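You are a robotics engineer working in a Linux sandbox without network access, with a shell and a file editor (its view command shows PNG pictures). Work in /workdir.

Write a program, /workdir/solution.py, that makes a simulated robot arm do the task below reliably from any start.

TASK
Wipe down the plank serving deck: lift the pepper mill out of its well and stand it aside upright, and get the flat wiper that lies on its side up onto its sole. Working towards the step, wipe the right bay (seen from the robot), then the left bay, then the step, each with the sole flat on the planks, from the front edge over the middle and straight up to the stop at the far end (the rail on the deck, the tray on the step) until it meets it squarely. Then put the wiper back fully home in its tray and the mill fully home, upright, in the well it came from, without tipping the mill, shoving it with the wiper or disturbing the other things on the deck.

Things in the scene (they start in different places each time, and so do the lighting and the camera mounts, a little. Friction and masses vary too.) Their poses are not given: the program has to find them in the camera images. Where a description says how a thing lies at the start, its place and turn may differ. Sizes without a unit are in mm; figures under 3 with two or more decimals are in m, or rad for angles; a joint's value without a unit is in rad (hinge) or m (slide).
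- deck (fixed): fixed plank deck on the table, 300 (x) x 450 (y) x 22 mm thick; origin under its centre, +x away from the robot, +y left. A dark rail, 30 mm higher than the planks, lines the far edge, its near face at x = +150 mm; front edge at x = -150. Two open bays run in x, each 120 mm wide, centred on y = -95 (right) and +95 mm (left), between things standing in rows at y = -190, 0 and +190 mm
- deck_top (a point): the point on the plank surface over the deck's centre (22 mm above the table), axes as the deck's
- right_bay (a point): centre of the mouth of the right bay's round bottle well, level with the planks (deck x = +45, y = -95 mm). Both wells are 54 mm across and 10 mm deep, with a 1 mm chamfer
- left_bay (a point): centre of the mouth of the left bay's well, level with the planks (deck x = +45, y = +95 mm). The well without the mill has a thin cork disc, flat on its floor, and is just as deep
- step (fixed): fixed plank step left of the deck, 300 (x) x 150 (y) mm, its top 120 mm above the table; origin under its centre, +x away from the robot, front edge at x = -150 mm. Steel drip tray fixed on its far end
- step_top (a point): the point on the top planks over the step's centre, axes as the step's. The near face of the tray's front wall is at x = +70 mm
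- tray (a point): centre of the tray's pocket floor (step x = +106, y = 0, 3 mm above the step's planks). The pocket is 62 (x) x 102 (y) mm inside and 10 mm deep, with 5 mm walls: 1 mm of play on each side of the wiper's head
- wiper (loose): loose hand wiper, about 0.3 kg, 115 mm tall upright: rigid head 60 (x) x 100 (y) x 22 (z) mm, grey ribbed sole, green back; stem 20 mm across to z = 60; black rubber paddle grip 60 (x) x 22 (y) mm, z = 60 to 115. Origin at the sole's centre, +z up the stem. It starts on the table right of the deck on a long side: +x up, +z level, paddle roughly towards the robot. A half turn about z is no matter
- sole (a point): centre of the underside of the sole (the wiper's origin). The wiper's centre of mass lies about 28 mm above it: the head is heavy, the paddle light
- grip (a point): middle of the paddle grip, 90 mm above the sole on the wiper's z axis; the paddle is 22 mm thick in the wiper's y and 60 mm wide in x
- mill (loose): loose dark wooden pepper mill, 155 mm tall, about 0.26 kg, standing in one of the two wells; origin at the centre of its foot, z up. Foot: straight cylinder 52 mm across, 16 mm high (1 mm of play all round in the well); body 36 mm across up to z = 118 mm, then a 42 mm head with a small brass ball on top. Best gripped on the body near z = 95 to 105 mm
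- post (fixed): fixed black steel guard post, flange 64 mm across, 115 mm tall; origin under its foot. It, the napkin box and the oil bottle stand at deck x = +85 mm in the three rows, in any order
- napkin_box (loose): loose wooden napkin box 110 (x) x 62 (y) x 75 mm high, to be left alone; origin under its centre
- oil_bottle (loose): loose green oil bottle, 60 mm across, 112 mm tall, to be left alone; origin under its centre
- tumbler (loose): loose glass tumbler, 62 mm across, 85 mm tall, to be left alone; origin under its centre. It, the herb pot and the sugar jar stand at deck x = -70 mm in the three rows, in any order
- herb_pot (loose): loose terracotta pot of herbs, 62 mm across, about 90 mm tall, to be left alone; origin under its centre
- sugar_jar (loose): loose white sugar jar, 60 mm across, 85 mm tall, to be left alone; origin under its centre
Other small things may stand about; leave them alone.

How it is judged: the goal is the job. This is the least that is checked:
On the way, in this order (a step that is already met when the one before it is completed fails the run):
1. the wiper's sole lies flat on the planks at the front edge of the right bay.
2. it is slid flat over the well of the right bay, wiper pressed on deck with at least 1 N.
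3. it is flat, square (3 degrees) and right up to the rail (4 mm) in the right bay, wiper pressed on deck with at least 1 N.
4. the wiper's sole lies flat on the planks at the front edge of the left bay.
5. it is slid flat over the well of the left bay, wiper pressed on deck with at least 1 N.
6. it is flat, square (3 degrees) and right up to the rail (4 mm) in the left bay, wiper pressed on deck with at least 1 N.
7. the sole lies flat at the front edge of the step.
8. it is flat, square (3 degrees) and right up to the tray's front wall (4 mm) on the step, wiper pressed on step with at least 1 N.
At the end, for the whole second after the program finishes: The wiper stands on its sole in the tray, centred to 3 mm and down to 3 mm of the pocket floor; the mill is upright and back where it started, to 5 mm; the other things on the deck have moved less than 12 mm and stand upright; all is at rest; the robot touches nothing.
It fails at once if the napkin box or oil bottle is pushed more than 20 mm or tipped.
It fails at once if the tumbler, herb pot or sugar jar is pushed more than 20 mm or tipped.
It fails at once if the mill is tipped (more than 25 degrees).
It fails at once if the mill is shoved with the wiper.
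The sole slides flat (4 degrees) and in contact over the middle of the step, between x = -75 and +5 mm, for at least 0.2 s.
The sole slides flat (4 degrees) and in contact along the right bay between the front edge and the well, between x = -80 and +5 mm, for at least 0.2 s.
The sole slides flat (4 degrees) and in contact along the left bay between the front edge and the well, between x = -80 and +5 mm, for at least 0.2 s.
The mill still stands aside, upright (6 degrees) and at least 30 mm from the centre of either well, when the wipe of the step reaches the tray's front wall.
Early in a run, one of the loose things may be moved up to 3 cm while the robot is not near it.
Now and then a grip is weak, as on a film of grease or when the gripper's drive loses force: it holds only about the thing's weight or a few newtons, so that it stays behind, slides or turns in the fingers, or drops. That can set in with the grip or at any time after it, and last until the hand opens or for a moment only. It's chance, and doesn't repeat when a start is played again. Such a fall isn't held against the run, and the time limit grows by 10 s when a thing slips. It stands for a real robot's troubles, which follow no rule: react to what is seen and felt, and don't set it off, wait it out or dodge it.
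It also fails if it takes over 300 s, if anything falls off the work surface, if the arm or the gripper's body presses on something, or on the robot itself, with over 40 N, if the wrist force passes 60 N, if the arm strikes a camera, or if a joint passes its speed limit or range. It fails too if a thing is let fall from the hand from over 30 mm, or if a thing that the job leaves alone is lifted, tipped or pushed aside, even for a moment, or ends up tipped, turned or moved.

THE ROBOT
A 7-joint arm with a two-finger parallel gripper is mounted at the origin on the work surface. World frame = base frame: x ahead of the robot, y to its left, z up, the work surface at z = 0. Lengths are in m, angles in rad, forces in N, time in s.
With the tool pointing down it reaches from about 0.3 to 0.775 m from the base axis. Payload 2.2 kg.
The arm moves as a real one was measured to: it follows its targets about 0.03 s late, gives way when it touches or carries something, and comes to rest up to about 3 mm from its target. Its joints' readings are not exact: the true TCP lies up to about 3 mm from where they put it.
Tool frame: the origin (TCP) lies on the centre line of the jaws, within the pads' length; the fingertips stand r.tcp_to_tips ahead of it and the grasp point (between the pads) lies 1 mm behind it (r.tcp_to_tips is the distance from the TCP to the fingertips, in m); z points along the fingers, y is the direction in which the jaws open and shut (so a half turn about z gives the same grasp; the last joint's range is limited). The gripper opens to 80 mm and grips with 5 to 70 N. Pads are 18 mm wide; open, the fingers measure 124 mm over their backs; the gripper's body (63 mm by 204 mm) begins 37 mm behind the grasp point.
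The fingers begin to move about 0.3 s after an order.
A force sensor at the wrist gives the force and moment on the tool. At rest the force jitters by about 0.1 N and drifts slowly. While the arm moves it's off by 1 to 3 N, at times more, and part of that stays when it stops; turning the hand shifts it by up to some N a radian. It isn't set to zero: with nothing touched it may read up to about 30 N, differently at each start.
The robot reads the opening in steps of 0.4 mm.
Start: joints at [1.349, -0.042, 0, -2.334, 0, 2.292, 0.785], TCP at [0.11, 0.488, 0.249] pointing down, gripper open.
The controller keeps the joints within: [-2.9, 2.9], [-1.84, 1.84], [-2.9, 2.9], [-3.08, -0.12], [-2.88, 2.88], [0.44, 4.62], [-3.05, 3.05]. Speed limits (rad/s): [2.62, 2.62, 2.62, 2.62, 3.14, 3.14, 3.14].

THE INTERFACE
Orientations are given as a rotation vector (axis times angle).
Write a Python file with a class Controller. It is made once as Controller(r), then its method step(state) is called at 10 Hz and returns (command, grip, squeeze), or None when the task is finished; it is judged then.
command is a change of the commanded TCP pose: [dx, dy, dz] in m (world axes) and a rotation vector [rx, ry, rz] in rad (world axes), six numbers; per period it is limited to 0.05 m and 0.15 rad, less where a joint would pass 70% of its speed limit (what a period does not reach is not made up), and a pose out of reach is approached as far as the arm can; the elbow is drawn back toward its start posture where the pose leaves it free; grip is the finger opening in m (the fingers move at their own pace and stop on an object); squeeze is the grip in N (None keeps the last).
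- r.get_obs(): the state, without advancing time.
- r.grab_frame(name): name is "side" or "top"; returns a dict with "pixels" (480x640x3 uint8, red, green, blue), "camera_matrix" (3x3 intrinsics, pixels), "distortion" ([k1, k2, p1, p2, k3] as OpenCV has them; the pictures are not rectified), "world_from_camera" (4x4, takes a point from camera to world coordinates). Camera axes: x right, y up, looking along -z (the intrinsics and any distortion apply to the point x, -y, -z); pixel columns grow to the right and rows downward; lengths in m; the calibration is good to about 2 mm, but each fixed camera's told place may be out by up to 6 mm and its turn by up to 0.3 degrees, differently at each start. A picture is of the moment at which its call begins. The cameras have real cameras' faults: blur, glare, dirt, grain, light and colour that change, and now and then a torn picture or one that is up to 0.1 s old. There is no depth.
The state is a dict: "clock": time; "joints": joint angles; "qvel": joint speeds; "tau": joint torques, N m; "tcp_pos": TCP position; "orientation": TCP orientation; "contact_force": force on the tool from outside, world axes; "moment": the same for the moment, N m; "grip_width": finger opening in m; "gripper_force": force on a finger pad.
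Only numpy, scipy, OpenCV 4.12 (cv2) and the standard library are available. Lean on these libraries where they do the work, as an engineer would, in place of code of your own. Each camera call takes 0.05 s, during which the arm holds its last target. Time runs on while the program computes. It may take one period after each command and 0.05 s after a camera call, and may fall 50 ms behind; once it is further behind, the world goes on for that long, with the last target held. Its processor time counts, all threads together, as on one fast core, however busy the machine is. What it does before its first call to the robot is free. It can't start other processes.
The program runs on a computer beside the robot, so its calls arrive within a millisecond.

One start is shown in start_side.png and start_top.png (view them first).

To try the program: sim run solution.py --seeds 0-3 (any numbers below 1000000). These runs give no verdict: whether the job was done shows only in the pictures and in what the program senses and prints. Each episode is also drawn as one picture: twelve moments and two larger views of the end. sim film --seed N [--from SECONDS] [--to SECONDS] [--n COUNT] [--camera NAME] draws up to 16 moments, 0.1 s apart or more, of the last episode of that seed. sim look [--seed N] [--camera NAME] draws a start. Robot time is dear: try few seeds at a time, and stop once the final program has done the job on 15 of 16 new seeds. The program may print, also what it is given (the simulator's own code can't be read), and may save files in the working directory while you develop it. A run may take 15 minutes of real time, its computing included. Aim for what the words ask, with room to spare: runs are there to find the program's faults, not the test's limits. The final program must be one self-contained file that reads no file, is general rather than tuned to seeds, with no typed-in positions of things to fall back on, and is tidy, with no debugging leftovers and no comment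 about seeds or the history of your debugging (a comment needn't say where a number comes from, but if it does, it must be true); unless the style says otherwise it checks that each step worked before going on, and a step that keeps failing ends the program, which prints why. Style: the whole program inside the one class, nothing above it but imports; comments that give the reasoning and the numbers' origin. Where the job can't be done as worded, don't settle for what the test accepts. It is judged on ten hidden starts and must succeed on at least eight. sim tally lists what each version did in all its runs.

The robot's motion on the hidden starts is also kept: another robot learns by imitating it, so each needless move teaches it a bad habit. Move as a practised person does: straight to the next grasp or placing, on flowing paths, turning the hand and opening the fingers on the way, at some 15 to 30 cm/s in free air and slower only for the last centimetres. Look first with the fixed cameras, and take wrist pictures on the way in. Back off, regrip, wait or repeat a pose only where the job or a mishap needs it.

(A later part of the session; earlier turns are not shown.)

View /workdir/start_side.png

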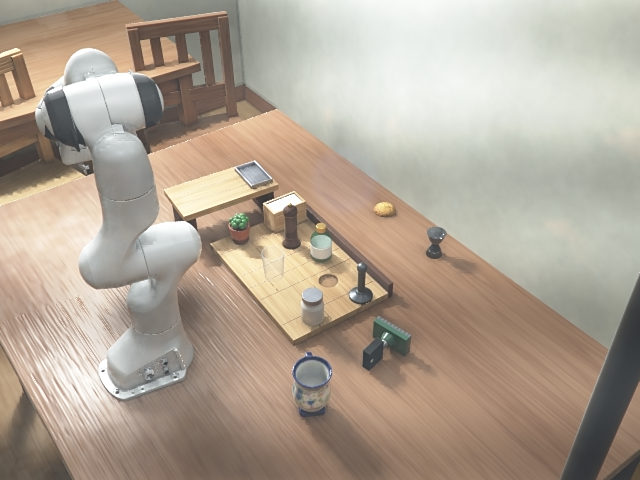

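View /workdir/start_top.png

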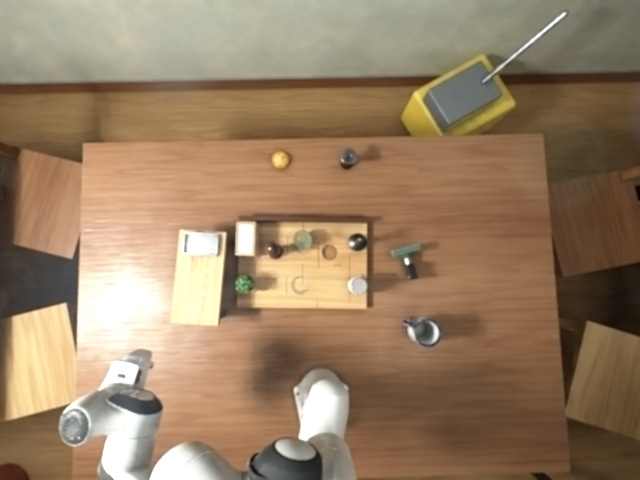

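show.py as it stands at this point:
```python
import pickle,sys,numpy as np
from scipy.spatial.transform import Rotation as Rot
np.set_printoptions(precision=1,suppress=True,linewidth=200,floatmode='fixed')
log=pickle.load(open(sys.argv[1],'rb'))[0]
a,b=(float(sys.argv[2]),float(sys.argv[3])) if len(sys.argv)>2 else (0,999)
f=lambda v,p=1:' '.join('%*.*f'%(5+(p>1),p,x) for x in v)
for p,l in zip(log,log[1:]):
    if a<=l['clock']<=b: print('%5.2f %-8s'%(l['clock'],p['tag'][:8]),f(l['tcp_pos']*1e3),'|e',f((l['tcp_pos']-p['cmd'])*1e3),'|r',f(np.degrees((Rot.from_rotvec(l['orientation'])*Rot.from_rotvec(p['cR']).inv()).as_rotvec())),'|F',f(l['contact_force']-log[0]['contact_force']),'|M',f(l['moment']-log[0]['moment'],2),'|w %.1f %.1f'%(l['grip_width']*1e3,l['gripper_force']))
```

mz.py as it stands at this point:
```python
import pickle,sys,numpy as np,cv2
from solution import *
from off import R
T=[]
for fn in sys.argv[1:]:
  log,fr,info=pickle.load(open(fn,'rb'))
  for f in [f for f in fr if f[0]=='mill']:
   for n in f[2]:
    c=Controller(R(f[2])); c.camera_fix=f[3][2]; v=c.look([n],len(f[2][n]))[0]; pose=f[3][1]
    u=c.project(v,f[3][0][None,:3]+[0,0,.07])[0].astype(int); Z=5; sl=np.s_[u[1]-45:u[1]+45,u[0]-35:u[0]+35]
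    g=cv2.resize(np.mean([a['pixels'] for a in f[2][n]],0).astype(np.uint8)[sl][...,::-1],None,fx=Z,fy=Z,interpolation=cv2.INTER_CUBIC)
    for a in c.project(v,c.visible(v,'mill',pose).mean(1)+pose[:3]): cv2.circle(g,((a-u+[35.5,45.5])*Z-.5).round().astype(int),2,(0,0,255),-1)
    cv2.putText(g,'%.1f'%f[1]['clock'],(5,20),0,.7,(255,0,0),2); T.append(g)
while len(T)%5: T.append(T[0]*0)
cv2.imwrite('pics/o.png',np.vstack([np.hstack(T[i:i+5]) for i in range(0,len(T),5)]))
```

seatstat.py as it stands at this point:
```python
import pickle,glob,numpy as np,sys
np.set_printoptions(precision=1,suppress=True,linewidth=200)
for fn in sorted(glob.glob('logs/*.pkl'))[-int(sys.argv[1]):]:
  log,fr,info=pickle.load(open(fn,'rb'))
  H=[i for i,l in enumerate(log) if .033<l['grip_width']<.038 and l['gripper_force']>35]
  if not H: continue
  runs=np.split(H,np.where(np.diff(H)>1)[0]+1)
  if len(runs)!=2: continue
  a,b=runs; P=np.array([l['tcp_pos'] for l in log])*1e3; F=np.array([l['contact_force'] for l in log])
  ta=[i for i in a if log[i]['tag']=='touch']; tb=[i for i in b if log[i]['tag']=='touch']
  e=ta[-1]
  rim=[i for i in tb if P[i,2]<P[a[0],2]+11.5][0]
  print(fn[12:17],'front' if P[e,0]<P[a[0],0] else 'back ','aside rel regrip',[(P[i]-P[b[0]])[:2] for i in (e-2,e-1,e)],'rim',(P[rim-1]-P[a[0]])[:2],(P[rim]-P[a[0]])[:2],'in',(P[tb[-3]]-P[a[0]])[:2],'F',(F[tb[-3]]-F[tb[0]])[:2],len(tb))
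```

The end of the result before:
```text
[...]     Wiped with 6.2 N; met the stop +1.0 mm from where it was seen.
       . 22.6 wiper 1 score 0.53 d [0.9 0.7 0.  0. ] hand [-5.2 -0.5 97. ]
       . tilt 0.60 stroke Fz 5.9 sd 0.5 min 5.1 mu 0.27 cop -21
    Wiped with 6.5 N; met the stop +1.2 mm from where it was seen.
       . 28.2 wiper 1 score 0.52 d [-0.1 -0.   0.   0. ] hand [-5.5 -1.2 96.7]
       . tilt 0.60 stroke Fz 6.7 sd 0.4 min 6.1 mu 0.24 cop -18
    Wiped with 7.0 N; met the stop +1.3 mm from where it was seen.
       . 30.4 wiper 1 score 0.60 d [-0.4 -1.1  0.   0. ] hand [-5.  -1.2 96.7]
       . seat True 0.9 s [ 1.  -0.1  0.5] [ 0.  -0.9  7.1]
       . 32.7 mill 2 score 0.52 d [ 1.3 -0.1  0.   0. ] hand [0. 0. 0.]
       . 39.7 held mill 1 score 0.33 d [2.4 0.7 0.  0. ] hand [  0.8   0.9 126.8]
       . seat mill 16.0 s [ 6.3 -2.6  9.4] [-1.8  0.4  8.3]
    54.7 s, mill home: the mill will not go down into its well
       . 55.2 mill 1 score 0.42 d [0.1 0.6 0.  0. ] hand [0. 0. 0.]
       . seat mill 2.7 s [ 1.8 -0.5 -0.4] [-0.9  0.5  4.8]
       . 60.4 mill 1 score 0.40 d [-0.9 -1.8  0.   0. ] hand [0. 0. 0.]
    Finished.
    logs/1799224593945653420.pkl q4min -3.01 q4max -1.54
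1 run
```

```bash
cd /workdir && L=logs/1799224593945653420.pkl; python3 show.py $L 5.3 8.5 | cut -c1-130; echo;  python3 show.py $L 35.9 43.5; python3 mz.py $L
```

```text
 5.35 close    489.4 -162.2 138.4 |e  -0.3   0.8  -0.6 |r   0.1   0.1  -0.0 |F   0.3   0.2   0.3 |M   0.03  -0.03   0.00 |w 50.2 0
 5.45 close    489.5 -162.2 138.2 |e  -0.2   0.8  -0.8 |r   0.1   0.1  -0.0 |F   0.2   0.2  -0.0 |M   0.04  -0.05  -0.01 |w 40.3 0
 5.55 close    489.5 -162.2 138.3 |e  -0.2   0.7  -0.7 |r   0.1   0.1  -0.0 |F   0.4   0.1  -0.1 |M   0.08  -0.05   0.01 |w 35.2 4
 5.65 move     489.5 -162.2 138.3 |e  -0.2   0.7  -1.8 |r   0.1   0.1  -0.0 |F   0.3   0.2  -2.2 |M   0.05  -0.04  -0.01 |w 35.2 4
 5.75 move     489.9 -162.3 140.0 |e   0.3   0.6  -4.5 |r  -0.0   0.0  -0.0 |F   0.4   0.4  -2.8 |M   0.01  -0.06  -0.00 |w 35.2 4
 5.85 move     490.1 -162.1 147.2 |e   0.5   0.7  -7.2 |r  -0.0  -0.1  -0.0 |F  -0.1   0.3  -3.5 |M   0.04  -0.04  -0.00 |w 35.2 4
 5.95 move     490.4 -161.8 161.6 |e   0.1   0.8  -7.2 |r   0.0  -0.2   0.0 |F   0.7   0.3  -3.1 |M   0.04  -0.02  -0.02 |w 35.2 4
 6.05 move     492.6 -161.6 178.7 |e  -1.8   0.9  -4.1 |r   0.1  -0.3   0.0 |F   0.3   0.6  -2.0 |M   0.03   0.01  -0.02 |w 35.2 4
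 6.15 move     499.2 -161.6 191.3 |e  -5.2   1.1  -0.7 |r   0.1  -0.3  -0.0 |F  -1.1   0.1  -1.6 |M   0.01   0.07   0.00 |w 35.2 4
 6.25 move     512.3 -161.7 197.0 |e  -8.4   1.5   1.3 |r  -0.1  -0.3   0.1 |F  -2.1   0.2  -0.9 |M   0.03   0.08  -0.01 |w 35.2 4
 6.35 move     531.9 -162.3 196.5 |e  -8.9   1.6   0.3 |r  -0.3  -0.2   0.1 |F  -1.5  -0.1  -2.8 |M   0.04   0.03  -0.02 |w 35.2 4
 6.45 move     554.3 -162.9 194.3 |e  -7.9   1.7  -1.9 |r  -0.3  -0.2   0.1 |F   0.2  -0.1  -2.9 |M   0.06  -0.05  -0.02 |w 35.2 4
 6.55 move     576.0 -163.8 194.1 |e  -7.5   1.5  -2.1 |r  -0.3  -0.2   0.1 |F  -0.1   0.3  -2.7 |M   0.03  -0.05  -0.01 |w 35.2 4
 6.65 move     596.8 -164.6 195.1 |e  -8.0   1.4  -1.1 |r  -0.3  -0.2   0.1 |F   0.1   0.4  -1.7 |M   0.03  -0.01  -0.00 |w 35.2 4
 6.75 move     617.2 -165.2 194.9 |e  -7.5   1.5  -0.5 |r  -0.3  -0.2   0.1 |F  -0.5   0.2  -0.9 |M   0.04  -0.05  -0.01 |w 35.2 4
 6.85 move     635.1 -165.7 191.7 |e  -5.4   1.5   0.4 |r  -0.2  -0.1   0.1 |F   0.5   0.3  -1.2 |M   0.04  -0.11  -0.01 |w 35.2 4
 6.95 move     647.0 -166.2 184.0 |e  -2.8   1.3   2.0 |r  -0.2   0.0   0.1 |F   0.5  -0.0  -2.0 |M   0.06  -0.15   0.00 |w 35.2 4
 7.05 move     651.6 -166.6 171.4 |e  -1.9   1.1   2.4 |r  -0.1   0.3   0.1 |F   0.4   0.7  -2.6 |M   0.07  -0.07  -0.01 |w 35.2 4
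 7.15 move     652.9 -166.9 157.1 |e  -1.3   0.7   1.5 |r  -0.1   0.3   0.0 |F   0.2   0.3  -2.3 |M   0.04  -0.08  -0.01 |w 35.2 4
 7.25 move     653.3 -167.0 145.0 |e  -0.9   0.7  -0.2 |r  -0.0   0.3   0.0 |F  -0.3   0.5  -3.1 |M   0.04  -0.04  -0.01 |w 35.2 4
 7.35 move     653.3 -166.7 137.3 |e  -0.9   1.0  -0.8 |r   0.0   0.2   0.0 |F   0.1   0.6  -3.1 |M   0.05  -0.03  -0.01 |w 35.2 4
 7.45 move     653.4 -166.6 133.2 |e  -0.8   1.1  -0.5 |r   0.1   0.2  -0.0 |F   0.3   0.4  -2.2 |M   0.05  -0.03  -0.01 |w 35.2 4
 7.55 touch    653.5 -166.8 130.8 |e  -1.2   1.3  -0.7 |r   0.1   0.2  -0.0 |F  -0.1   0.2  -2.2 |M   0.04  -0.04  -0.00 |w 35.2 4
 7.65 touch    653.5 -167.3 129.0 |e  -1.7   1.3  -0.3 |r   0.1   0.2  -0.0 |F   0.2   0.3  -2.3 |M   0.04  -0.04  -0.01 |w 35.2 4
 7.75 touch    653.8 -167.7 126.9 |e  -1.8   1.1  -0.3 |r   0.1   0.2  -0.0 |F   0.2   0.6  -2.5 |M   0.04  -0.03  -0.00 |w 35.2 4
 7.85 touch    654.9 -168.0 126.5 |e  -1.0   0.9   1.6 |r   0.1   0.0  -0.0 |F  -0.3   0.4   2.7 |M   0.10   0.17   0.02 |w 35.2 4
 7.95 release  655.0 -167.9 126.6 |e   0.2   0.1   0.1 |r   0.1   0.0  -0.0 |F  -0.6  -0.1   1.5 |M  -0.02   0.15   0.01 |w 35.2 4
 8.05 release  655.1 -167.8 126.6 |e   0.2   0.3   0.1 |r   0.0   0.1   0.0 |F  -0.4  -0.3   1.1 |M  -0.10   0.15   0.01 |w 35.2 4
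 8.15 release  655.1 -167.8 126.6 |e   0.2   0.3   0.1 |r   0.0   0.1  -0.0 |F  -0.5  -0.5   1.5 |M  -0.04   0.13  -0.00 |w 35.2 4
 8.25 release  654.9 -167.5 126.4 |e   0.1   0.5  -0.2 |r   0.1   0.1  -0.0 |F   0.2   0.2  -0.1 |M   0.04  -0.03   0.02 |w 41.5 0
 8.35 release  655.0 -167.1 126.3 |e   0.1   0.9  -0.3 |r   0.1   0.1   0.0 |F   0.0   0.2   0.2 |M   0.05  -0.05  -0.00 |w 51.0 0
 8.45 reach    655.0 -167.2 126.4 |e   0.1   0.9  -1.3 |r   0.1   0.1  -0.0 |F   0.3   0.3  -0.2 |M   0.05  -0.03  -0.00 |w 60.8 0

35.90 reach    652.9 -167.1 127.8 |e  -0.8   1.1  -0.0 |r   0.0   0.1  -0.1 |F  -0.0   0.1  -0.4 |M   0.04  -0.03  -0.01 |w 66.0 0.0
36.00 reach    652.9 -167.1 127.2 |e  -0.8   1.0   0.2 |r   0.1   0.1   0.0 |F   0.0   0.4   0.1 |M   0.04  -0.02  -0.02 |w 66.0 0.0
36.10 close    652.9 -167.2 127.1 |e  -0.8   0.9   0.1 |r   0.1   0.1  -0.0 |F  -0.1   0.5   0.0 |M   0.02  -0.03  -0.00 |w 66.0 0.0
36.20 close    652.9 -167.2 127.0 |e  -0.8   1.0  -0.0 |r   0.1   0.1  -0.0 |F  -0.0   0.2  -0.1 |M   0.04  -0.03   0.00 |w 59.6 0.0
36.30 close    653.0 -167.1 126.9 |e  -0.7   1.0  -0.1 |r   0.1   0.1  -0.0 |F  -0.0   0.1  -0.2 |M   0.04  -0.05  -0.01 |w 50.2 0.0
36.40 close    653.0 -167.2 126.8 |e  -0.7   1.0  -0.2 |r   0.1   0.1  -0.0 |F  -0.1   0.6  -0.1 |M   0.04  -0.02  -0.00 |w 40.3 0.0
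36.50 close    653.1 -167.4 126.8 |e  -0.6   0.8  -0.2 |r   0.1   0.1  -0.0 |F  -0.2   0.1   0.4 |M   0.03  -0.02   0.01 |w 35.2 40.0
36.60 move     653.2 -167.4 126.9 |e  -0.5   0.7  -1.2 |r   0.1   0.1  -0.0 |F  -0.3   0.1  -0.9 |M   0.02  -0.00  -0.00 |w 35.2 40.0
36.70 move     653.5 -167.4 127.9 |e  -0.1   0.7  -4.7 |r   0.0  -0.0  -0.0 |F   0.1  -0.2  -2.9 |M   0.05  -0.03  -0.00 |w 35.2 40.0
36.80 move     654.0 -167.3 134.7 |e   0.5   0.6  -8.0 |r  -0.0  -0.1   0.0 |F   0.2   0.2  -3.6 |M   0.05  -0.05   0.00 |w 35.2 40.0
36.90 move     654.1 -167.2 150.1 |e   0.8   0.6  -8.2 |r  -0.0  -0.2  -0.0 |F  -0.1  -0.3  -3.8 |M   0.04  -0.05  -0.00 |w 35.2 40.0
37.00 move     653.0 -166.9 169.9 |e   1.9   0.6  -5.3 |r   0.0  -0.2  -0.0 |F  -0.0   0.1  -2.0 |M   0.04  -0.07  -0.00 |w 35.2 40.0
37.10 move     648.7 -166.7 186.2 |e   4.4   0.4  -2.1 |r   0.1  -0.0  -0.0 |F   1.1   0.2  -1.2 |M   0.04  -0.14   0.00 |w 35.2 40.0
37.20 move     637.9 -166.5 194.1 |e   6.9   0.2  -0.6 |r   0.1   0.2  -0.1 |F   1.0  -0.2  -1.8 |M   0.04  -0.17   0.00 |w 35.2 40.0
37.30 move     620.3 -166.1 195.7 |e   7.9  -0.1  -1.0 |r   0.2   0.5  -0.2 |F   1.1   1.0  -2.9 |M   0.03  -0.12  -0.01 |w 35.2 40.0
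37.40 move     599.4 -165.6 195.5 |e   8.1  -0.2  -1.3 |r   0.1   0.4  -0.2 |F   0.9   0.5  -2.6 |M   0.01  -0.09  -0.01 |w 35.2 40.0
37.50 move     577.1 -164.8 195.4 |e   7.3  -0.0  -1.4 |r   0.2   0.4  -0.2 |F   0.2   0.2  -1.5 |M   0.04  -0.01  -0.01 |w 35.2 40.0
37.60 move     555.5 -163.9 195.6 |e   7.1   0.2  -1.2 |r   0.2   0.4  -0.2 |F   0.4  -0.9  -1.6 |M   0.02  -0.05   0.00 |w 35.2 40.0
37.70 move     534.3 -163.0 195.5 |e   6.9   0.5  -1.1 |r   0.2   0.4  -0.2 |F   0.2  -0.4  -1.6 |M   0.03  -0.04   0.01 |w 35.2 40.0
37.80 move     514.6 -162.3 194.4 |e   5.0   0.7   0.2 |r   0.2   0.4  -0.2 |F  -1.4   0.2  -1.8 |M   0.02   0.00  -0.01 |w 35.2 40.0
37.90 move     499.4 -161.6 190.0 |e   2.0   1.0   2.3 |r   0.2   0.3  -0.2 |F  -0.6   0.2  -0.9 |M   0.03   0.07   0.01 |w 35.2 40.0
38.00 move     490.9 -161.1 180.8 |e  -0.7   1.4   2.9 |r   0.2   0.3  -0.2 |F  -0.2   0.1  -1.6 |M   0.04   0.05   0.00 |w 35.2 40.0
38.10 move     488.0 -161.0 170.0 |e  -1.9   1.4   2.1 |r   0.1   0.3  -0.1 |F   0.2  -0.4  -2.2 |M   0.05   0.03  -0.00 |w 35.2 40.0
38.20 move     488.4 -161.2 160.7 |e  -1.4   1.2  -0.1 |r  -0.0   0.3  -0.1 |F   0.3   0.3  -2.6 |M   0.04  -0.04   0.00 |w 35.2 40.0
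38.30 move     489.0 -161.4 155.3 |e  -0.9   1.0  -1.0 |r  -0.1   0.3  -0.1 |F   0.4   0.3  -3.2 |M   0.04  -0.04   0.00 |w 35.2 40.0
38.40 touch    489.2 -161.6 153.6 |e  -1.2   1.2  -0.6 |r  -0.1   0.2  -0.1 |F   0.1   0.3  -2.3 |M   0.04  -0.04  -0.02 |w 35.2 40.0
38.50 touch    489.3 -161.8 152.5 |e  -1.6   1.2   0.5 |r  -0.1   0.2  -0.1 |F  -0.2   0.5  -2.0 |M   0.04  -0.03  -0.00 |w 35.2 40.0
38.60 touch    489.5 -162.0 150.0 |e  -1.8   1.3   0.2 |r  -0.1   0.2  -0.1 |F  -0.1   0.3  -2.2 |M   0.04  -0.03  -0.01 |w 35.2 40.0
38.70 touch    490.3 -162.1 148.1 |e  -1.4   1.2   0.6 |r  -0.1   0.2  -0.1 |F  -1.1   0.9   1.7 |M   0.25   0.24   0.03 |w 35.2 40.0
38.80 touch    490.6 -162.2 148.1 |e  -1.1   1.2   2.8 |r  -0.1   0.1  -0.1 |F  -2.0   0.6   5.2 |M   0.24   0.43   0.02 |w 35.2 40.0
38.90 move     490.6 -162.2 148.1 |e  -1.0   1.1   1.7 |r  -0.0   0.1  -0.1 |F  -1.5   0.6   4.2 |M   0.19   0.40  -0.00 |w 35.2 40.0
39.00 move     491.0 -162.3 148.5 |e  -0.5   0.9  -2.1 |r  -0.0   0.1  -0.1 |F  -0.9   0.0  -1.2 |M   0.00   0.23   0.00 |w 35.2 40.0
39.10 move     491.4 -162.3 151.6 |e   0.2   0.7  -6.8 |r  -0.0  -0.0  -0.1 |F  -0.2   0.3  -3.8 |M   0.04  -0.04  -0.00 |w 35.2 40.0
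39.20 move     491.6 -162.0 161.9 |e   0.7   0.8  -6.0 |r   0.0  -0.1  -0.1 |F   0.6   0.2  -2.6 |M   0.04  -0.06  -0.01 |w 35.2 40.0
39.30 move     490.8 -161.6 173.7 |e   0.3   0.9  -2.1 |r   0.1  -0.1  -0.0 |F   0.1   0.2  -1.0 |M   0.04  -0.05   0.02 |w 35.2 40.0
39.40 move     490.0 -161.4 179.7 |e  -0.4   1.0  -0.8 |r   0.1  -0.1  -0.0 |F  -0.1  -0.0  -1.3 |M   0.03  -0.01  -0.02 |w 35.2 40.0
39.50 move     489.9 -161.3 180.6 |e  -0.4   1.0  -1.9 |r   0.1  -0.0  -0.0 |F   0.1   0.4  -2.6 |M   0.03  -0.03   0.00 |w 35.2 40.0
39.60 move     490.0 -161.2 180.8 |e  -0.2   1.1  -2.3 |r   0.1  -0.0  -0.0 |F  -0.2   0.3  -2.5 |M   0.05  -0.03  -0.01 |w 35.2 40.0
39.70 seat_mil 490.1 -161.3 181.0 |e  -0.1   1.0  -2.1 |r   0.1  -0.0  -0.0 |F  -0.1   0.3  -2.2 |M   0.04  -0.04  -0.01 |w 35.2 40.0
39.90 move     490.1 -161.2 181.0 |e  -0.1   0.9  -1.2 |r   0.1  -0.0  -0.0 |F   0.1   0.4  -2.3 |M   0.04  -0.03  -0.01 |w 35.2 40.0
40.00 move     489.4 -160.8 180.0 |e  -0.4   1.2   1.5 |r   0.2   0.1  -0.0 |F   0.6   0.0  -1.6 |M   0.05  -0.05  -0.01 |w 35.2 40.0
40.10 move     488.3 -160.6 175.0 |e  -0.9   1.4   3.1 |r   0.2   0.2  -0.0 |F   0.0   0.2  -1.6 |M   0.05  -0.03  -0.00 |w 35.2 40.0
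40.20 move     487.6 -161.0 166.0 |e  -0.9   1.4   1.9 |r   0.1   0.3  -0.1 |F  -0.1   0.4  -2.4 |M   0.03  -0.03   0.00 |w 35.2 40.0
40.30 move     487.1 -161.5 157.6 |e  -0.8   1.3  -0.4 |r   0.1   0.3  -0.1 |F  -0.0  -0.3  -3.1 |M   0.05  -0.02  -0.02 |w 35.2 40.0
40.40 move     486.9 -161.9 153.4 |e  -0.6   1.2  -0.8 |r   0.1   0.2  -0.2 |F  -0.2   0.1  -2.0 |M   0.03  -0.03  -0.01 |w 35.2 40.0
40.50 touch    486.9 -162.2 151.9 |e  -1.0   1.5  -0.1 |r   0.1   0.2  -0.2 |F   0.2   0.1  -2.3 |M   0.05  -0.03  -0.01 |w 35.2 40.0
40.60 touch    486.9 -162.6 150.3 |e  -1.4   1.5   0.5 |r   0.1   0.2  -0.2 |F   0.2   0.2  -2.2 |M   0.04  -0.05  -0.00 |w 35.2 40.0
40.70 touch    487.3 -162.9 147.9 |e  -1.4   1.5   0.3 |r   0.1   0.1  -0.1 |F  -0.1   0.9   2.5 |M   0.35   0.03  -0.04 |w 35.2 40.0
40.80 touch    488.3 -162.9 147.6 |e  -0.4   1.5   2.2 |r   0.0   0.0  -0.1 |F   0.1   1.0   3.7 |M   0.11   0.11  -0.00 |w 35.2 40.0
40.90 move     488.4 -162.9 147.6 |e  -0.2   1.3   1.2 |r   0.0   0.0  -0.1 |F  -0.4   0.8   3.0 |M   0.10   0.15  -0.01 |w 35.2 40.0
41.00 move     488.6 -162.9 147.8 |e  -0.2   0.9  -1.2 |r   0.0  -0.0  -0.1 |F  -0.5   0.1   0.4 |M   0.02   0.24  -0.02 |w 35.2 40.0
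41.10 move     488.9 -162.5 148.4 |e  -0.6   0.8  -3.4 |r   0.1  -0.0  -0.1 |F  -0.5   0.4  -2.5 |M   0.04   0.02   0.01 |w 35.2 40.0
41.20 move     489.9 -162.1 150.8 |e  -0.4   1.0  -2.8 |r   0.1  -0.1   0.0 |F  -0.4   0.3  -2.3 |M   0.04  -0.04  -0.00 |w 35.2 40.0
41.30 move     490.4 -162.0 152.7 |e  -0.2   1.1  -1.1 |r   0.1  -0.0  -0.0 |F   0.0   0.1  -1.8 |M   0.05  -0.05   0.00 |w 35.2 40.0
41.40 touch    490.1 -162.2 152.3 |e  -0.6   1.4   0.7 |r   0.1   0.0  -0.0 |F   0.2  -0.1  -2.1 |M   0.04  -0.06  -0.01 |w 35.2 40.0
41.50 touch    489.5 -162.7 149.9 |e  -1.5   1.4   0.5 |r   0.1   0.2  -0.1 |F  -0.1   0.3  -2.2 |M   0.03   0.01  -0.00 |w 35.2 40.0
41.60 touch    490.3 -163.1 148.2 |e  -1.3   1.4   1.0 |r   0.1   0.1  -0.1 |F  -0.7   0.3   1.8 |M   0.01   0.17   0.02 |w 35.2 40.0
41.70 touch    491.0 -163.3 148.2 |e  -0.7   1.1   3.2 |r   0.1   0.0  -0.1 |F  -0.9   0.5   5.3 |M   0.18   0.21  -0.00 |w 35.2 40.0
41.80 move     491.2 -163.4 148.2 |e  -0.4   0.9   2.5 |r   0.1  -0.0  -0.1 |F  -1.0   0.2   5.0 |M   0.12   0.19   0.00 |w 35.2 40.0
41.90 move     491.3 -163.4 148.3 |e   0.0   0.5   0.4 |r   0.1  -0.0  -0.1 |F  -0.7  -0.1   2.4 |M  -0.01   0.12  -0.00 |w 35.2 40.0
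42.00 move     491.5 -162.8 148.6 |e   0.8  -0.1  -2.2 |r   0.1  -0.0  -0.0 |F   0.1   0.3  -2.4 |M  -0.00  -0.08   0.00 |w 35.2 40.0
42.10 move     490.8 -161.3 149.8 |e   1.0   0.2  -3.3 |r   0.1   0.0  -0.0 |F   0.2  -0.1  -2.9 |M   0.05  -0.03  -0.01 |w 35.2 40.0
42.20 move     490.0 -160.0 152.3 |e   0.7   0.6  -1.5 |r   0.1  -0.0  -0.0 |F   0.5   0.1  -2.0 |M   0.04  -0.04   0.01 |w 35.2 40.0
42.30 move     489.2 -159.6 153.0 |e   0.1   0.8  -0.8 |r   0.1   0.0  -0.0 |F   0.0  -0.0  -2.1 |M   0.05  -0.03   0.01 |w 35.2 40.0
42.40 touch    488.3 -159.3 152.1 |e  -0.7   1.4   0.5 |r   0.1   0.1  -0.0 |F  -0.2   0.1  -2.4 |M   0.04  -0.02   0.01 |w 35.2 40.0
42.50 touch    488.1 -159.6 150.1 |e  -1.4   1.7   0.7 |r   0.2   0.2  -0.0 |F   0.4   0.1  -2.2 |M   0.04  -0.03  -0.01 |w 35.2 40.0
42.60 touch    489.0 -160.5 148.4 |e  -1.0   1.3   1.2 |r   0.1   0.0  -0.1 |F  -0.2   0.5   1.2 |M   0.24   0.12   0.01 |w 35.2 40.0
42.70 touch    489.4 -160.6 148.1 |e  -0.6   1.1   3.1 |r   0.1   0.0  -0.1 |F  -1.4   0.6   5.2 |M   0.24   0.28   0.01 |w 35.2 40.0
42.80 move     489.4 -160.6 148.1 |e  -0.6   1.0   2.4 |r   0.1   0.0  -0.1 |F  -1.0   0.4   5.1 |M   0.22   0.27   0.01 |w 35.2 40.0
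42.90 move     489.6 -160.6 148.2 |e  -0.0   0.7   0.4 |r   0.1  -0.0  -0.1 |F  -0.8  -0.0   2.9 |M   0.16   0.26  -0.01 |w 35.2 40.0
43.00 move     489.4 -160.4 148.7 |e   0.9   0.5  -2.1 |r   0.1   0.0  -0.0 |F   0.2   0.0  -2.4 |M   0.02  -0.04  -0.01 |w 35.2 40.0
43.10 move     488.4 -159.9 150.0 |e   1.2   0.6  -3.1 |r   0.1   0.0  -0.0 |F   0.2   0.0  -2.8 |M   0.05  -0.06   0.00 |w 35.2 40.0
43.20 move     487.0 -159.5 152.2 |e   0.8   0.8  -1.6 |r   0.1   0.0  -0.0 |F  -0.0   0.5  -1.7 |M   0.04  -0.04   0.00 |w 35.2 40.0
43.30 move     486.0 -159.5 152.9 |e   0.1   0.9  -0.9 |r   0.1   0.0  -0.0 |F   0.0   0.3  -2.0 |M   0.03  -0.03  -0.01 |w 35.2 40.0
43.40 touch    485.2 -159.4 152.1 |e  -0.7   1.4   0.5 |r   0.1   0.1  -0.1 |F  -0.2   0.6  -2.2 |M   0.04  -0.03  -0.02 |w 35.2 40.0
43.50 touch    484.9 -159.7 150.1 |e  -1.4   1.6   0.7 |r   0.1   0.2  -0.1 |F  -0.1   0.0  -2.2 |M   0.04  -0.03  -0.00 |w 35.2 40.0
```

```bash
cd /workdir && cat > seatstat.py <<'E'
import pickle,glob,numpy as np,sys
from scipy.spatial.transform import Rotation as Ro
np.set_printoptions(precision=1,suppress=True,linewidth=200,sign=' ',floatmode='fixed')
for fn in sorted(glob.glob('logs/*.pkl'))[-int(sys.argv[1]):]:
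  log,fr,info=pickle.load(open(fn,'rb'))
  H=[i for i,l in enumerate(log) if .033<l['grip_width']<.038 and l['gripper_force']>35]
  if not H: continue
  runs=np.split(H,np.where(np.diff(H)>1)[0]+1)
  if len(runs)<2: continue
  a,b=runs[:2]; F=np.array([l['contact_force'] for l in log])
  P=np.array([l['tcp_pos']+Ro.from_rotvec(l['orientation']).apply([0,0,.127]) for l in log])*1e3
  ta=[i for i in a if log[i]['tag']=='touch']; tb=[i for i in b if log[i]['tag']=='touch']
  if not ta or not tb: continue
  e=ta[-1]+1
  if np.linalg.norm((P[e]-P[b[0]])[:2])>4: continue
  rim=[i for i in tb if P[i,2]<P[a[0],2]+11][0]
  off=(P[rim]-P[a[0]])[:2]
  print(fn[12:17],'front' if P[e,0]<P[a[0],0] else 'back ','x',np.array([(P[i]-P[b[0]])[0] for i in (e-3,e-2,e-1,e,e+2)]),'y',np.array([(P[i]-P[b[0]])[1] for i in (e-3,e-2,e-1,e,e+2)]),'rim',(P[rim-1]-P[a[0]])[:2],off,'in',(P[rim+2]-P[a[0]])[:2],'F',(F[rim+1:rim+4].mean(0)-F[tb[0]-1:tb[0]+2].mean(0)),len(tb))
E
python3 seatstat.py 45
```

```text
59984 front x [-2.7 -2.6 -1.5  0.5  0.3] y [ 1.8  1.5  1.1  1.0  1.1] rim [-1.3  0.1] [-0.1 -0.4] in [-0.5 -0.7] F [ 0.1  0.2  0.5] 9
80693 back  x [-1.2 -1.1  0.4  0.7  0.8] y [ 0.1 -0.1 -0.0 -0.1  0.1] rim [-1.3  0.3] [-0.8  0.2] in [-0.9  0.3] F [ 0.0 -0.3  1.4] 9
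81627 back  x [-1.4 -1.4  0.1  0.5  0.6] y [-0.1 -0.3  0.0  0.0  0.2] rim [-1.1  0.1] [-0.6  0.0] in [-0.7  0.2] F [ 0.4  0.3  0.8] 9
05499 back  x [-1.6 -1.4 -1.1  0.3  0.4] y [ 0.3 -0.0 -0.4 -0.1  0.1] rim [-1.1  0.0] [ 0.4  0.3] in [ 0.1  0.5] F [-0.1  0.2  2.2] 14
05575 back  x [-1.6 -1.5 -1.0  0.4  0.5] y [ 0.7  0.3 -0.1 -0.0  0.2] rim [-1.6  0.4] [-1.3  0.2] in [-0.5  0.0] F [-0.3 -0.1  0.2] 9
05888 back  x [-1.4 -1.2 -0.5  0.6  0.6] y [ 0.5  0.1 -0.1 -0.0  0.2] rim [-1.4  0.1] [-0.6  0.2] in [-0.5  0.2] F [-0.3  0.1  0.6] 9
05938 back  x [-1.5 -1.4 -1.0  0.5  0.6] y [ 0.5  0.2 -0.2 -0.0  0.1] rim [-1.6  0.2] [-1.4  0.1] in [-0.6  0.1] F [ 0.4  0.2  0.3] 9
08370 back  x [-1.3 -1.1 -0.9  0.4  0.5] y [ 0.1 -0.1 -0.4  0.1  0.2] rim [-1.2  0.0] [-0.5  0.1] in [-0.5 -0.1] F [ 0.1  0.2  0.7] 9
08539 back  x [-1.3 -1.2 -0.8  0.5  0.6] y [ 0.4  0.0 -0.2 -0.0  0.1] rim [-1.4  0.2] [ 0.1  0.1] in [-0.4  0.2] F [-0.1  0.1  0.2] 9
21248 back  x [-1.1 -1.0 -0.7  0.6  0.7] y [-0.9 -1.1 -1.4 -1.5 -1.2] rim [-1.3  0.3] [-0.4  0.3] in [-0.4  0.2] F [-0.2  0.9  0.6] 9
25057 back  x [-1.3 -1.2 -0.8  0.5  0.7] y [ 0.9  0.5  0.2  0.0  0.1] rim [-1.4  0.1] [-0.9  0.1] in [-0.5  0.1] F [ 0.3 -0.2  0.7] 9
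25081 back  x [-1.5 -1.4 -0.6  0.4  0.4] y [ 0.8  0.5  0.1 -0.0  0.1] rim [-1.2  0.2] [-0.7  0.1] in [-0.4  0.2] F [-0.1 -0.3  0.4] 9
25137 back  x [-1.3 -1.1 -0.9  0.5  0.7] y [ 0.8  0.5  0.2  0.0  0.2] rim [-1.2  0.0] [-0.9 -0.0] in [-0.6 -0.0] F [ 0.1 -0.1  0.3] 9
74131 back  x [-0.9 -0.9 -0.5  0.6  0.8] y [ 0.9  0.3 -0.0 -0.1  0.1] rim [-1.4  0.4] [-0.9  0.3] in [-0.6  0.3] F [-0.2 -0.2  0.1] 9
74924 back  x [-1.2 -1.1 -0.8  0.6  0.8] y [ 0.8  0.4  0.1 -0.0  0.1] rim [-1.5  0.1] [-1.1  0.0] in [-0.7  0.1] F [-0.1 -0.1  0.6] 9
75369 back  x [-1.3 -1.2 -0.9  0.4  0.5] y [ 0.6  0.6  0.2 -0.1  0.1] rim [-1.1  0.6] [-0.9  0.6] in [-0.7  0.6] F [ 0.4  0.3  0.3] 9
89389 back  x [-1.4 -1.4 -1.1  0.3  0.5] y [ 1.2  0.7  0.3 -0.0  0.1] rim [-1.1  0.3] [-0.6  0.1] in [-0.3  0.0] F [ 0.3  0.5  0.9] 9
03122 back  x [-1.3 -1.2 -1.0  0.4  0.6] y [ 1.1  0.8  0.4 -0.1  0.0] rim [-1.2  0.2] [-0.8  0.1] in [-0.4  0.0] F [-0.0 -0.0  0.4] 9
03130 back  x [-1.0 -0.9 -0.6  0.7  0.9] y [ 0.4 -0.0 -0.3 -0.0  0.1] rim [-1.5  0.2] [-1.2  0.1] in [-0.8  0.1] F [ 0.0 -0.1  0.5] 9
04257 back  x [-1.3 -1.3 -1.0  0.4  0.5] y [ 1.1  0.6  0.3 -0.0  0.1] rim [-1.2  0.3] [-0.7  0.1] in [-0.4  0.0] F [ 0.0  0.0  0.8] 9
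17553 back  x [-1.3 -1.3 -1.0  0.4  0.6] y [ 1.1  0.6  0.3 -0.0  0.1] rim [-1.2  0.3] [-0.7  0.1] in [-0.4  0.0] F [-0.1 -0.1  0.5] 9
17691 back  x [-1.3 -1.2 -1.0  0.4  0.6] y [ 1.1  0.8  0.4 -0.1  0.0] rim [-1.2  0.2] [-0.8  0.1] in [-0.4  0.0] F [ 0.2  0.1  0.3] 9
18892 front x [-3.0 -2.3 -0.7  0.3 -0.0] y [ 1.3  1.1  0.5  0.2  0.4] rim [-1.1 -1.2] [ 0.3 -1.5] in [ 1.0 -1.5] F [-0.0  0.3  6.2] 17
19701 back  x [-1.3 -1.3 -1.0  0.3  0.5] y [ 0.6  0.6  0.2 -0.1  0.1] rim [-1.1  0.6] [-0.9  0.6] in [-0.7  0.5] F [ 0.1  0.1  0.1] 9
35122 front x [-1.1 -0.5  1.2  2.2  1.8] y [ 0.7  0.6 -0.1 -0.4 -0.2] rim [-0.1  0.4] [ 0.2 -0.0] in [ 0.4 -0.2] F [-0.2 -0.0  0.1] 9
38322 back  x [ 0.3  0.4  0.9  2.1  2.2] y [ 0.4  0.1 -0.1  0.0  0.1] rim [-0.6  0.2] [-0.2  0.0] in [-0.0  0.2] F [-0.8  0.0  0.6] 9
39508 back  x [ 0.1  0.2  0.9  1.9  2.0] y [ 0.6  0.2 -0.2 -0.4 -0.3] rim [-0.4  0.1] [ 0.1  0.0] in [ 0.2  0.1] F [-0.1 -0.4  0.5] 9
59394 back  x [ 0.2  0.2  0.5  1.9  2.1] y [ 0.6  0.2 -0.2 -0.6 -0.5] rim [-0.3  0.0] [ 0.7 -0.2] in [ 1.0 -0.2] F [-1.7  0.1  5.4] 61
```

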